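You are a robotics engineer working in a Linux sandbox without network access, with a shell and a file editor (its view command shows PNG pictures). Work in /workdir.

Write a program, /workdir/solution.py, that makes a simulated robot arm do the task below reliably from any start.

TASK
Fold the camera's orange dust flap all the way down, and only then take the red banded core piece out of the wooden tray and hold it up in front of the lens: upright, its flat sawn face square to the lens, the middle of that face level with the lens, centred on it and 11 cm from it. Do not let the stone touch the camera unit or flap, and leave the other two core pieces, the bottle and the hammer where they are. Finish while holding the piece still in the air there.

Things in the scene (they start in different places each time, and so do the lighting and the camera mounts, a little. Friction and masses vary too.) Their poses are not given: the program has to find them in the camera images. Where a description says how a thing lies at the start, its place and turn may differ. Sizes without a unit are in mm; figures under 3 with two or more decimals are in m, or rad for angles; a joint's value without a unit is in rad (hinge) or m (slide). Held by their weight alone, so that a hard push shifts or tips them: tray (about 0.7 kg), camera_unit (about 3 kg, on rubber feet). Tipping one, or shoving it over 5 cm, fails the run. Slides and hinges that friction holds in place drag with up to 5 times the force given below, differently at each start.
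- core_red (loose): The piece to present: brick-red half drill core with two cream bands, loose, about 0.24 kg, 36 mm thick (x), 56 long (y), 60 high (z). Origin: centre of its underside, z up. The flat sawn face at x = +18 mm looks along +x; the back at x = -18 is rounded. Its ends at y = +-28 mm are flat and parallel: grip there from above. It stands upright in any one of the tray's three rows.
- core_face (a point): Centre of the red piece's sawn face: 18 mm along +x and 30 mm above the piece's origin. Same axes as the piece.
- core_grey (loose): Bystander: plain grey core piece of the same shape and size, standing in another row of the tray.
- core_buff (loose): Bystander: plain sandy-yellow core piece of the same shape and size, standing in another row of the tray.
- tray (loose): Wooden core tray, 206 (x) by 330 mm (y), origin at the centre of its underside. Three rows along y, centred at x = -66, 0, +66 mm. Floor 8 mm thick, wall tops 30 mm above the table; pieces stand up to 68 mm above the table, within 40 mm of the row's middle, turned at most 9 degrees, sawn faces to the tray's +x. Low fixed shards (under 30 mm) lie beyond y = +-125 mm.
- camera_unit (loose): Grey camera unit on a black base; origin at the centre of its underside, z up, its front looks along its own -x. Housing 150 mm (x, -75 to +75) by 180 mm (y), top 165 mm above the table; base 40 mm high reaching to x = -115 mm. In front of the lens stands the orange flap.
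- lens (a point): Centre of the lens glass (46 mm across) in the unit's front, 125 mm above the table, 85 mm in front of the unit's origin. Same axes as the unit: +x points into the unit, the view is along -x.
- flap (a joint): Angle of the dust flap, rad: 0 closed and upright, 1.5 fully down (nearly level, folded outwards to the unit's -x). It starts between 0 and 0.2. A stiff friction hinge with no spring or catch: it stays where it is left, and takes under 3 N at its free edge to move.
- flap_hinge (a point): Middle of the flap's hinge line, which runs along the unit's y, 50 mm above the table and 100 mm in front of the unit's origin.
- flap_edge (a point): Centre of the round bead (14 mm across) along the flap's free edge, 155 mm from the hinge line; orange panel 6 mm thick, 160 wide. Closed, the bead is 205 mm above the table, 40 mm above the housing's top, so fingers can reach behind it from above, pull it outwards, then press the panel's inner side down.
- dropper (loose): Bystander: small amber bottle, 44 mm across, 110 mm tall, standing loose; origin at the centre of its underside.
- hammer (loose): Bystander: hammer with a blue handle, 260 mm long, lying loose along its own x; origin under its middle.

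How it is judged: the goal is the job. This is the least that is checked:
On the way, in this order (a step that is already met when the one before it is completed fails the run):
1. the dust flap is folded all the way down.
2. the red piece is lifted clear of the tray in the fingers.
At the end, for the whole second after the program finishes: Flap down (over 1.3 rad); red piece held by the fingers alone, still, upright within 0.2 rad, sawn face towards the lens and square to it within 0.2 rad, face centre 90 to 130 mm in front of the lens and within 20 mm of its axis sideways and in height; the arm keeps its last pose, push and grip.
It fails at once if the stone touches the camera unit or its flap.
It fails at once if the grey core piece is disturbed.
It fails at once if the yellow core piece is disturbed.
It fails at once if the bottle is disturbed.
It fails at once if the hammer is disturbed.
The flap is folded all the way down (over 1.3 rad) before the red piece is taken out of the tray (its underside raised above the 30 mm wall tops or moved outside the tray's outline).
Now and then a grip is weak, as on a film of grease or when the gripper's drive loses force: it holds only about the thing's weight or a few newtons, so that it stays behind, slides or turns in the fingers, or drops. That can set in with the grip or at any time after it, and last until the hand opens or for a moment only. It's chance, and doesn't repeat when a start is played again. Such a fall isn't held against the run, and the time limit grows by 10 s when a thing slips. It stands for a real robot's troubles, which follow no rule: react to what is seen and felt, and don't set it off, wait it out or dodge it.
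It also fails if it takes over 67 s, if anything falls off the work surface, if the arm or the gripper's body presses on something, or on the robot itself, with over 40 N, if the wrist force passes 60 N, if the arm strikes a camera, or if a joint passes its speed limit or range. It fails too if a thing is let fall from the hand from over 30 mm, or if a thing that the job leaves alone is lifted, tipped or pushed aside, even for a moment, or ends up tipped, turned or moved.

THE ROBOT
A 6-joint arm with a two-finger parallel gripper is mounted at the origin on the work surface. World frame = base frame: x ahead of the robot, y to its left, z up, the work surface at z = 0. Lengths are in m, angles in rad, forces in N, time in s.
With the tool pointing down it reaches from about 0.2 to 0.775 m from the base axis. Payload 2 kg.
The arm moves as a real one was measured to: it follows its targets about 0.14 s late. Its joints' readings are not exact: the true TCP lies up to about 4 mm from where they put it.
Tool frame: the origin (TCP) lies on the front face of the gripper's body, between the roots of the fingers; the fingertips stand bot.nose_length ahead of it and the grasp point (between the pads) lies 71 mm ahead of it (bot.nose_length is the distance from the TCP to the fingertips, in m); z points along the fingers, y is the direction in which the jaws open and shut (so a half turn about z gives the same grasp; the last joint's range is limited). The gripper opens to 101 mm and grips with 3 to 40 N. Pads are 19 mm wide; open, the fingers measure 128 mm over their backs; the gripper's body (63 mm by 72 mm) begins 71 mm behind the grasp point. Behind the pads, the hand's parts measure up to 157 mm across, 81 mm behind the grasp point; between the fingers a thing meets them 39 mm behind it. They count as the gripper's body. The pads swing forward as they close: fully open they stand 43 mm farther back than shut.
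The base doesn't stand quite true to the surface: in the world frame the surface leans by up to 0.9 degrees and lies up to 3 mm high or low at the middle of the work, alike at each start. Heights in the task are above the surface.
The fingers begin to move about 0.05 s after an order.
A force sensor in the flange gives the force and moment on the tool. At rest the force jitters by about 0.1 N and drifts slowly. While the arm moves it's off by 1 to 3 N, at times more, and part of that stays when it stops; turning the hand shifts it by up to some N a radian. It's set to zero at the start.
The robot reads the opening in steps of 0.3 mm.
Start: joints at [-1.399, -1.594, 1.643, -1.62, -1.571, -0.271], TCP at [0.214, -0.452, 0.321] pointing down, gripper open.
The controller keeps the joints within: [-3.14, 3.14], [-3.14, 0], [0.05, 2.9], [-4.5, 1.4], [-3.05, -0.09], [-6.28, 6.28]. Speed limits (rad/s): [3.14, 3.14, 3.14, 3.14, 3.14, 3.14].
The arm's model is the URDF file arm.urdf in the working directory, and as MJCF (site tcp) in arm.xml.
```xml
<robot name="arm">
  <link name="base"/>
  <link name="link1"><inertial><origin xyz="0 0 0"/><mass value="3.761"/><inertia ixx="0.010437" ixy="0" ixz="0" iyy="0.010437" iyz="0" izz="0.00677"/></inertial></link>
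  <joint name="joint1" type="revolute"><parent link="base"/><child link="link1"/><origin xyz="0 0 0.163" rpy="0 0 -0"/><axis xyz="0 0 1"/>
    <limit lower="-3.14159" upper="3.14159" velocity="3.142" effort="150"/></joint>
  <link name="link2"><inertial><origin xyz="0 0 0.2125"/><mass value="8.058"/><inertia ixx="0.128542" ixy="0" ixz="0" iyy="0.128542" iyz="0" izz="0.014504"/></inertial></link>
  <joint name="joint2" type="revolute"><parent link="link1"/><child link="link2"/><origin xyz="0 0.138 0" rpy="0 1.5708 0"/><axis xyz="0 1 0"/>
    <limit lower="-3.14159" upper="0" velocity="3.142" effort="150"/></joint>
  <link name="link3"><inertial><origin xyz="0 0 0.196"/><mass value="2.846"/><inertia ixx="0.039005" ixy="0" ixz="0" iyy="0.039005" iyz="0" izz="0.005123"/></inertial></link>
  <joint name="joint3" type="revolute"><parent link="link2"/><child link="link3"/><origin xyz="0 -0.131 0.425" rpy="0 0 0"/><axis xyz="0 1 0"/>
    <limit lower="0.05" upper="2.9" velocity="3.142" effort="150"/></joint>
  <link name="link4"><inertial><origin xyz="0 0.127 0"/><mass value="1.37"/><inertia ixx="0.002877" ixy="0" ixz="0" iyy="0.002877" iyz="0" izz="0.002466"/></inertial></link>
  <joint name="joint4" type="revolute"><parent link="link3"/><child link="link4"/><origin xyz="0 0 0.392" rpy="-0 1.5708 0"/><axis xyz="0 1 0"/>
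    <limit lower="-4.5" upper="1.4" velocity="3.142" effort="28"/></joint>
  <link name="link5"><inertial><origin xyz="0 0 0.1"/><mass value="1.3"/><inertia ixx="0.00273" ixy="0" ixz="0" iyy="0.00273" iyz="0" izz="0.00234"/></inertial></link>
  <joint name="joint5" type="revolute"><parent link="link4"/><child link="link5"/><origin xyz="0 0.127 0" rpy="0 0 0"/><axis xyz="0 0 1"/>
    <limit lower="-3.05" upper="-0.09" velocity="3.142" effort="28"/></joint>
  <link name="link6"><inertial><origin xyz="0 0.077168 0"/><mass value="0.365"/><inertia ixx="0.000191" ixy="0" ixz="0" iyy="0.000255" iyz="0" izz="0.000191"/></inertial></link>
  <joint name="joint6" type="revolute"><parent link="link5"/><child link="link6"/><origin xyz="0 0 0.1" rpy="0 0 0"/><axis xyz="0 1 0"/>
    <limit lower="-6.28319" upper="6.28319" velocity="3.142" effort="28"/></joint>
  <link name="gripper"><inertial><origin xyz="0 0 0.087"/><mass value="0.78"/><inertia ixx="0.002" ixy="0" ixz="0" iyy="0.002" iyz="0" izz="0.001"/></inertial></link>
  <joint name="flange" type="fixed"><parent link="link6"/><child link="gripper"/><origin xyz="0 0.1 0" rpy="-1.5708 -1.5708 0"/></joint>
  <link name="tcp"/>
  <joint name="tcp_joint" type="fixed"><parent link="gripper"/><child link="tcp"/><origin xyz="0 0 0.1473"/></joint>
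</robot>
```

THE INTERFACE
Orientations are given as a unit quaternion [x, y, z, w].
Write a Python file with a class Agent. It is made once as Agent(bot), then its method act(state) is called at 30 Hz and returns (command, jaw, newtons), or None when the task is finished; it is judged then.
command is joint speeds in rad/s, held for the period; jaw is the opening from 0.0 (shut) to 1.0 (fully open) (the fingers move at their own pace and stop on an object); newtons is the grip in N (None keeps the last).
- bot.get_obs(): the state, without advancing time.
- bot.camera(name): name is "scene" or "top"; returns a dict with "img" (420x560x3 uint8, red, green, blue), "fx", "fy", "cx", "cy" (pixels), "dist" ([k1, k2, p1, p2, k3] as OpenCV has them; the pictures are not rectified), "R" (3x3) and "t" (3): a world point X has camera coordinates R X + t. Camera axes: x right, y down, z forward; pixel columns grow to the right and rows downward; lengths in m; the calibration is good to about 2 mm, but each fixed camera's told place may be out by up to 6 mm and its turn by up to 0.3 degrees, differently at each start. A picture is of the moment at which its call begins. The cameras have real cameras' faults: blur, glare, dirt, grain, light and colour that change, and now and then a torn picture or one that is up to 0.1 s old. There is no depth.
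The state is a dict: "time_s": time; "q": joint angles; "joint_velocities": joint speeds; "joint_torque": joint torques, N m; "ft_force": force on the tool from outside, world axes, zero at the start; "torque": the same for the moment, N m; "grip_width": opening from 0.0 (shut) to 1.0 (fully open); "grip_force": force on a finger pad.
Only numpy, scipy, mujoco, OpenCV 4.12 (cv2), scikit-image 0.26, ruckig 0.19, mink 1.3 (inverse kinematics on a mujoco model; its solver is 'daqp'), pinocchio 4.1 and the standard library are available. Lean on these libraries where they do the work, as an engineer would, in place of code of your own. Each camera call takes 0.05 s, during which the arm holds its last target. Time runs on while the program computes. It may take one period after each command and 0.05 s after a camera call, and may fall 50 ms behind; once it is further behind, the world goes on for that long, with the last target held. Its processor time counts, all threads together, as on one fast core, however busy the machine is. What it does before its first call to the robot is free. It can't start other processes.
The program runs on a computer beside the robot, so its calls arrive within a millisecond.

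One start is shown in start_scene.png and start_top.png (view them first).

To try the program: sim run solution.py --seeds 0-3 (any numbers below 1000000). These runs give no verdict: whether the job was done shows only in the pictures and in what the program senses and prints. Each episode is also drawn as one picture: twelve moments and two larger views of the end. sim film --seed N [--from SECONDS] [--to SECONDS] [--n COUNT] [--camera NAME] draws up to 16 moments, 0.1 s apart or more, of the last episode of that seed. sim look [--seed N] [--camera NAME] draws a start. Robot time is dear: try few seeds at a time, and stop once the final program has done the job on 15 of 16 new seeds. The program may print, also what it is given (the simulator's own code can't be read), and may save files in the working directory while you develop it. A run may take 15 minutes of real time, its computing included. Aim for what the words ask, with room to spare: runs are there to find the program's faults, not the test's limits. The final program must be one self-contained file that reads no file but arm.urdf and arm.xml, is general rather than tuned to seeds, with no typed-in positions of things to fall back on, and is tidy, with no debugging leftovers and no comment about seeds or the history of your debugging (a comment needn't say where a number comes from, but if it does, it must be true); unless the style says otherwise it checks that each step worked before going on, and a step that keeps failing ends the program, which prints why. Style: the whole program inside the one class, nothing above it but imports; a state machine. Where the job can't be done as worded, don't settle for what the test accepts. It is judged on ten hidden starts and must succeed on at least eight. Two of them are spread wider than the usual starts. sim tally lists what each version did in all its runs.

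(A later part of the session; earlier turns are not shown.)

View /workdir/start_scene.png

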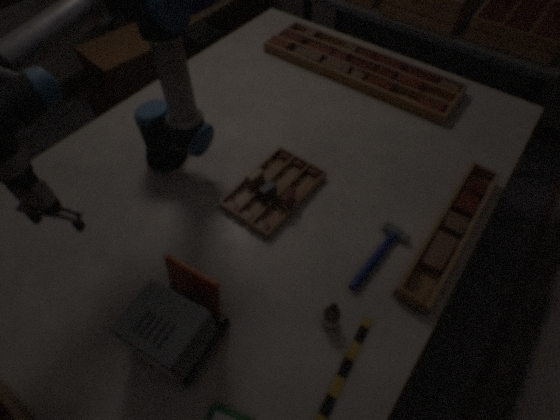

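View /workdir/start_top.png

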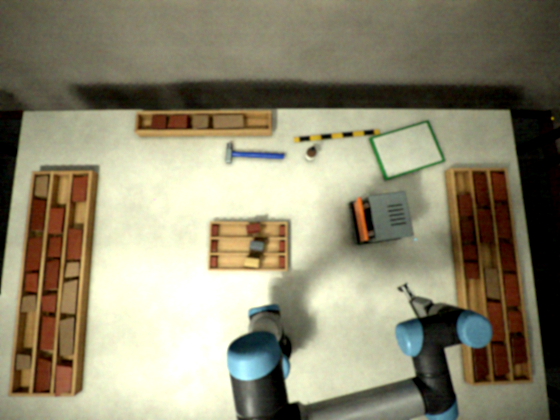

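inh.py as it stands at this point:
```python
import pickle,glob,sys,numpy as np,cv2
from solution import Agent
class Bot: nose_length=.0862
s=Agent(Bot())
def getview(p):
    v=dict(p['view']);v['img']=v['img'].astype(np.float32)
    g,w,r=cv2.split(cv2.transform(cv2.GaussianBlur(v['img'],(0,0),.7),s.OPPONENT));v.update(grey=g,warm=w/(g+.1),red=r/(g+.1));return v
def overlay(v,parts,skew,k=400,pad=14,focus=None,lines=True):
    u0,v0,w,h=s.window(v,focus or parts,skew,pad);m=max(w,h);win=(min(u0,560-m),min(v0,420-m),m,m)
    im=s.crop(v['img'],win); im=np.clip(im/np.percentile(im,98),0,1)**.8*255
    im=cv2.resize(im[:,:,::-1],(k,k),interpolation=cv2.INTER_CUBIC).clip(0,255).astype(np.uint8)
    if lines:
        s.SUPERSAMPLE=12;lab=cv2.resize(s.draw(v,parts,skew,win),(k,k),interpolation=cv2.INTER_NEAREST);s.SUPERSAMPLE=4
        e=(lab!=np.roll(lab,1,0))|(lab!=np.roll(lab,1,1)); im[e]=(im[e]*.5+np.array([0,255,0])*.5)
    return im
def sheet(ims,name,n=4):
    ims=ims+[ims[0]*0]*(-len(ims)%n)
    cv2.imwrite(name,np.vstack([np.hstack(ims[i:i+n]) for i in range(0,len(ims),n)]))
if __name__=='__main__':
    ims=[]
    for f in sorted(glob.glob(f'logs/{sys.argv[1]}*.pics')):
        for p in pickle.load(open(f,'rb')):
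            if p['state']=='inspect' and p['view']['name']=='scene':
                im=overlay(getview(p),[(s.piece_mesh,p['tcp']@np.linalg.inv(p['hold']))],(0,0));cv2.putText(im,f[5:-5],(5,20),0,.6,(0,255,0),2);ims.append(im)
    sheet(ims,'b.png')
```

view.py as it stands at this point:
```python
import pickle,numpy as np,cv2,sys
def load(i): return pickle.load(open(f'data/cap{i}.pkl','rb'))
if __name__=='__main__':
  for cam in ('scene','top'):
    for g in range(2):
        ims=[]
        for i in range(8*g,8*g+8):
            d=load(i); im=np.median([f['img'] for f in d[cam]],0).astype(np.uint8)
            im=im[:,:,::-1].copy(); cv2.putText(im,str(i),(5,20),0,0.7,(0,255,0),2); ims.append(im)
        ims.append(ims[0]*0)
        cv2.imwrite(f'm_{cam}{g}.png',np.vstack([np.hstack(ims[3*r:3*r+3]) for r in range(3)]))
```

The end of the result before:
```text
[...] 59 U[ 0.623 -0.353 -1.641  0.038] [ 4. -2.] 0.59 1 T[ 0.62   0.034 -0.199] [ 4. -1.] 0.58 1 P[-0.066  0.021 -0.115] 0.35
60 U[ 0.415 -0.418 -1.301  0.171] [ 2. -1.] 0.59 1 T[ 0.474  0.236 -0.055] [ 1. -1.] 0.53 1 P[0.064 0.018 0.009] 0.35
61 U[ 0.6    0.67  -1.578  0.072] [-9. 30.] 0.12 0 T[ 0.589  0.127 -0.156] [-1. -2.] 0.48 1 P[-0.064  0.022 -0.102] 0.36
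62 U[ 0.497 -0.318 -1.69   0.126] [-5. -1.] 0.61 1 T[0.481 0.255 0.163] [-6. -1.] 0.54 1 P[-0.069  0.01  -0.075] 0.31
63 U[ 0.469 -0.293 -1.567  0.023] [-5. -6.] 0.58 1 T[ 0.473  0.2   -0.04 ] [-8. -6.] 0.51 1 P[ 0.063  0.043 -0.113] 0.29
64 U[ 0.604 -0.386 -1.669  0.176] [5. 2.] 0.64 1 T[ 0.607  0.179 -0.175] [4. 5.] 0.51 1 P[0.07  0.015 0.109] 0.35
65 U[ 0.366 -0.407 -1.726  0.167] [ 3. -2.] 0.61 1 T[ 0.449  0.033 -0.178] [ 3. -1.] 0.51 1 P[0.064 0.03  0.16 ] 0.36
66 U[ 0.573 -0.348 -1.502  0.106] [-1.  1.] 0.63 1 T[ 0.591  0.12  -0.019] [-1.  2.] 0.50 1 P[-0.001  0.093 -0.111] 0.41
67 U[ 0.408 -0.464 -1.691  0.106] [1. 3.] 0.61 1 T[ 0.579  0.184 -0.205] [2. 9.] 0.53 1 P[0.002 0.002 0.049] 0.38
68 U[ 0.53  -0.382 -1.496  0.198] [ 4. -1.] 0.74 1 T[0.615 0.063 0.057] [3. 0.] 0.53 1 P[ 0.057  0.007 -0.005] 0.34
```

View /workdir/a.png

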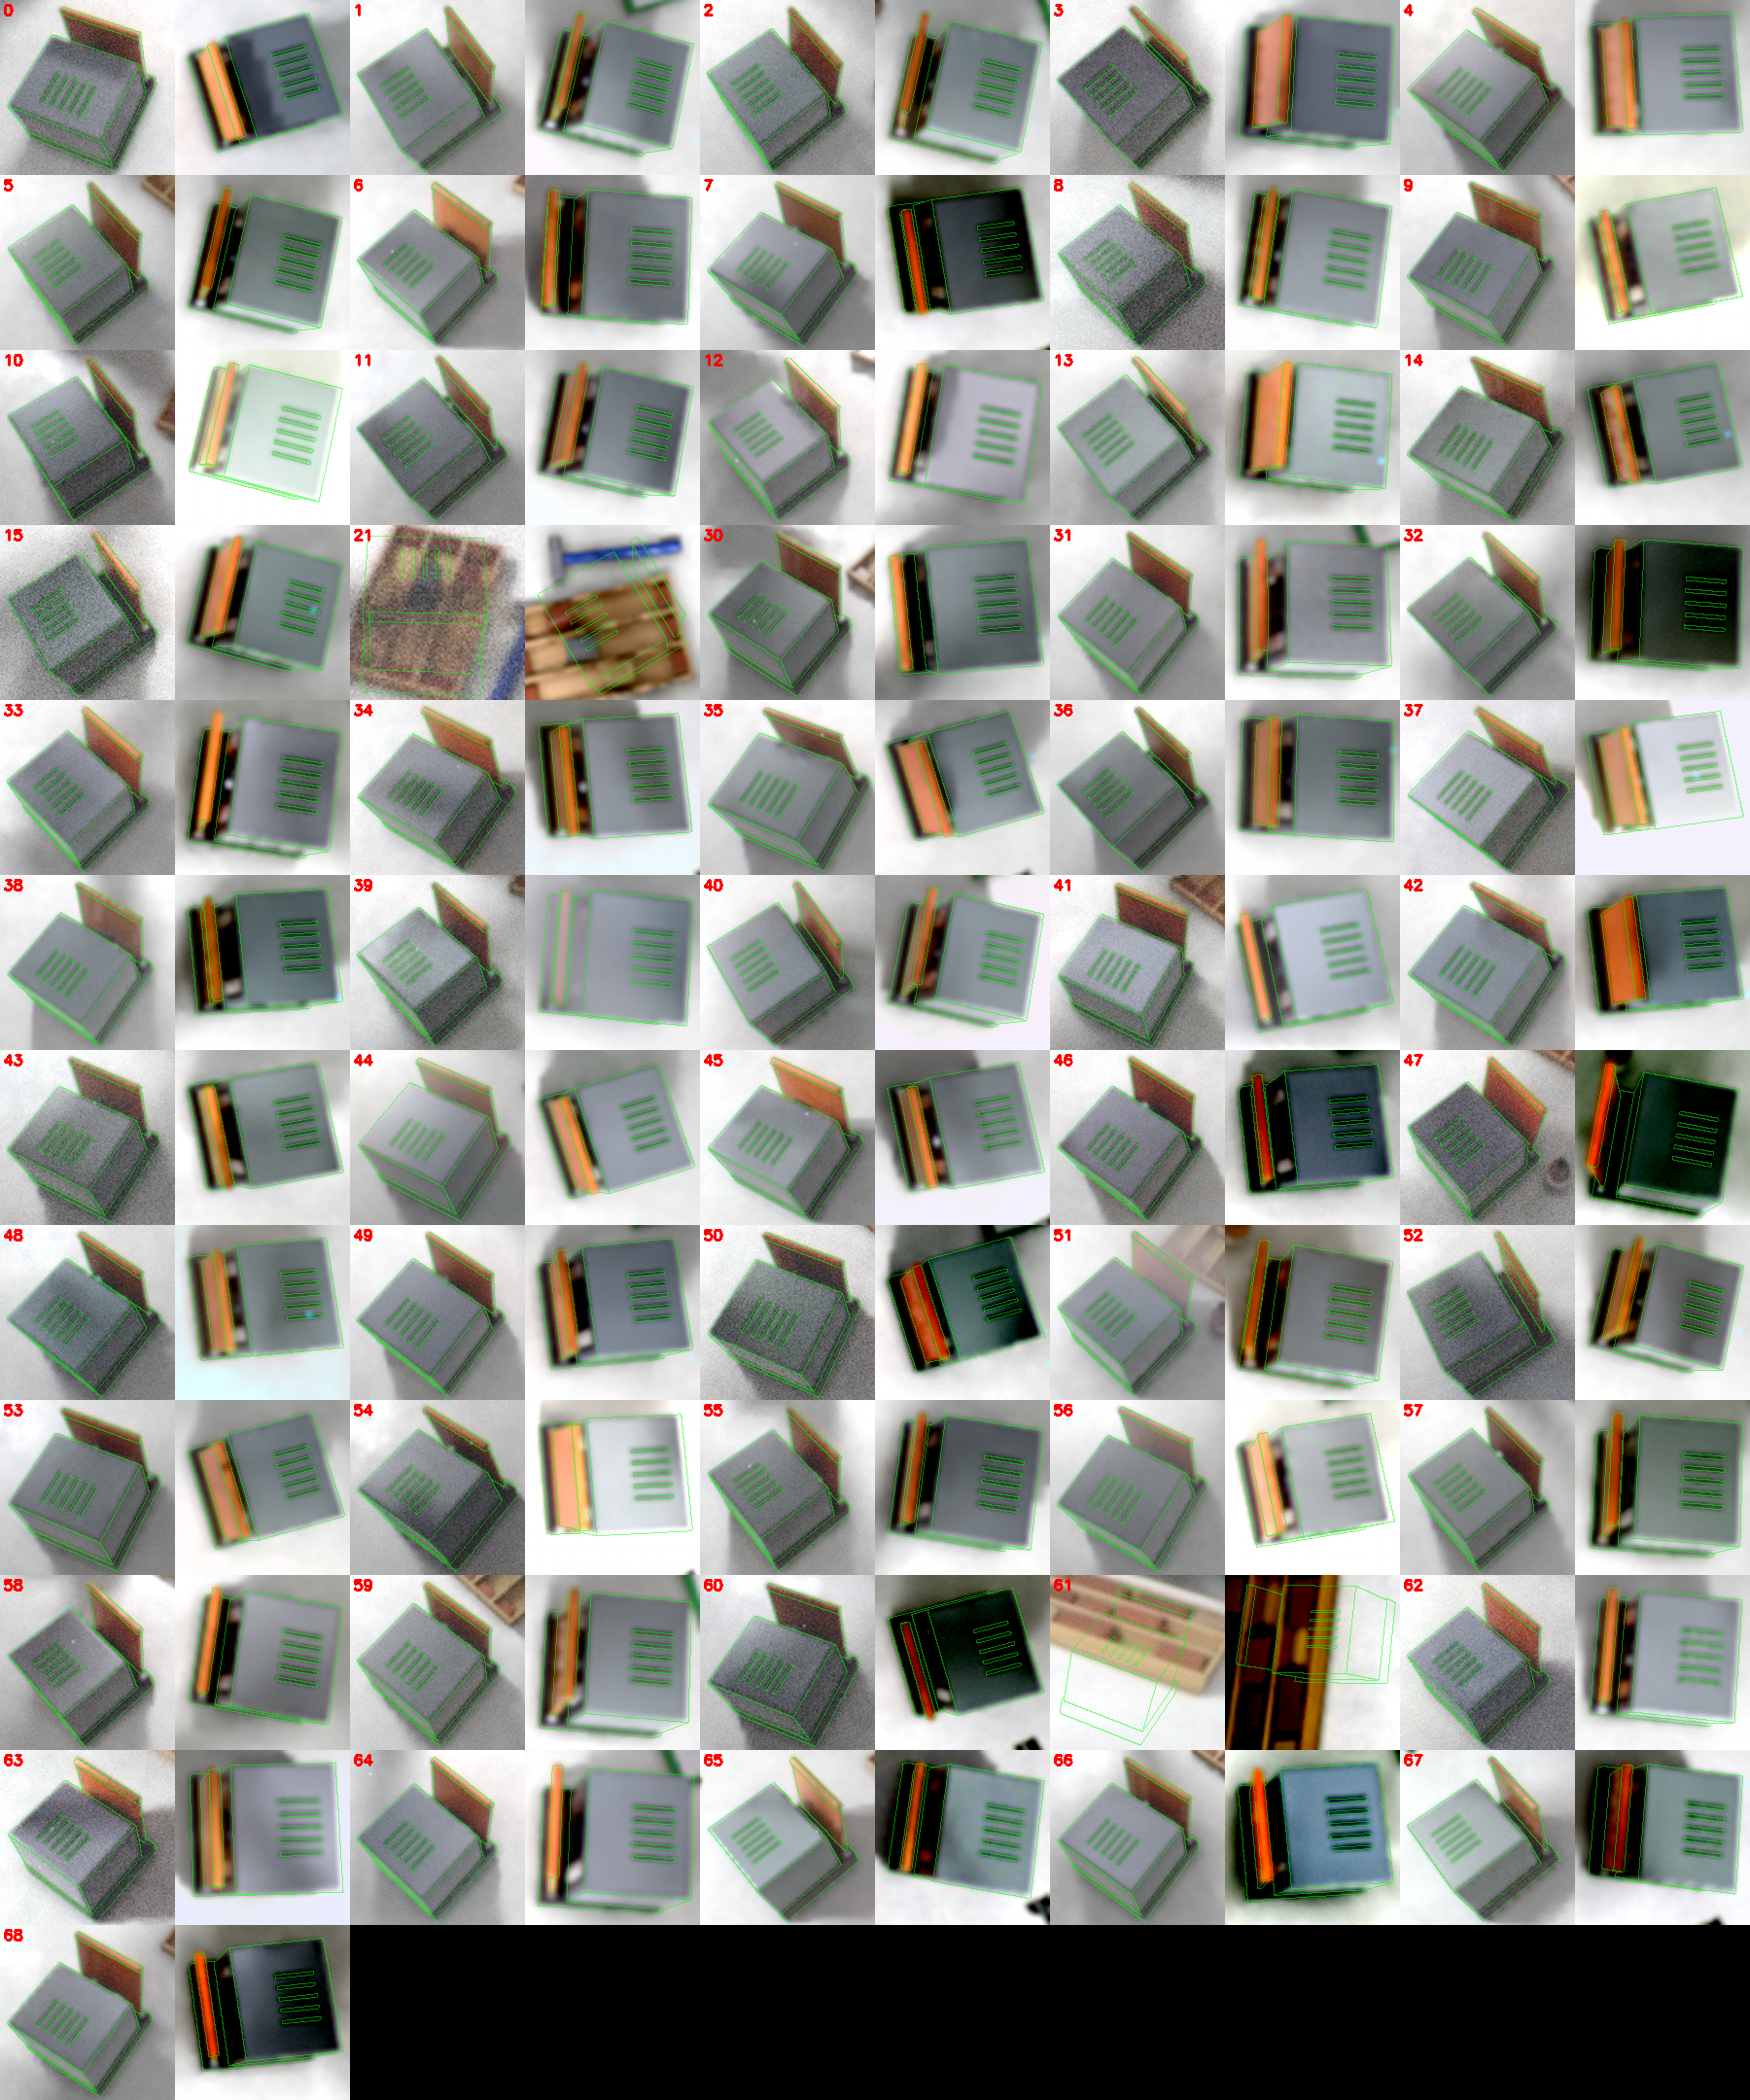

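```bash
cd /workdir; cat > v4.py <<'E'
from inh import *
from view import load
ims=[]
for i in map(int,sys.argv[1:]):
    d=load(i)
    for c in('scene','top'):
        v=s.make_view(c,d[c]);ims+=[np.clip(v['img'][:,:,::-1]*200,0,255).astype(np.uint8)[90:360,110:470],cv2.cvtColor(np.clip(v['red']*400+80,0,255).astype(np.uint8),cv2.COLOR_GRAY2BGR)[90:360,110:470]]
sheet([cv2.resize(i,None,fx=1.25,fy=1.25) for i in ims],'c.png')
E
python v4.py 21 39 47 61
```

View /workdir/c.png

View /workdir/b.png

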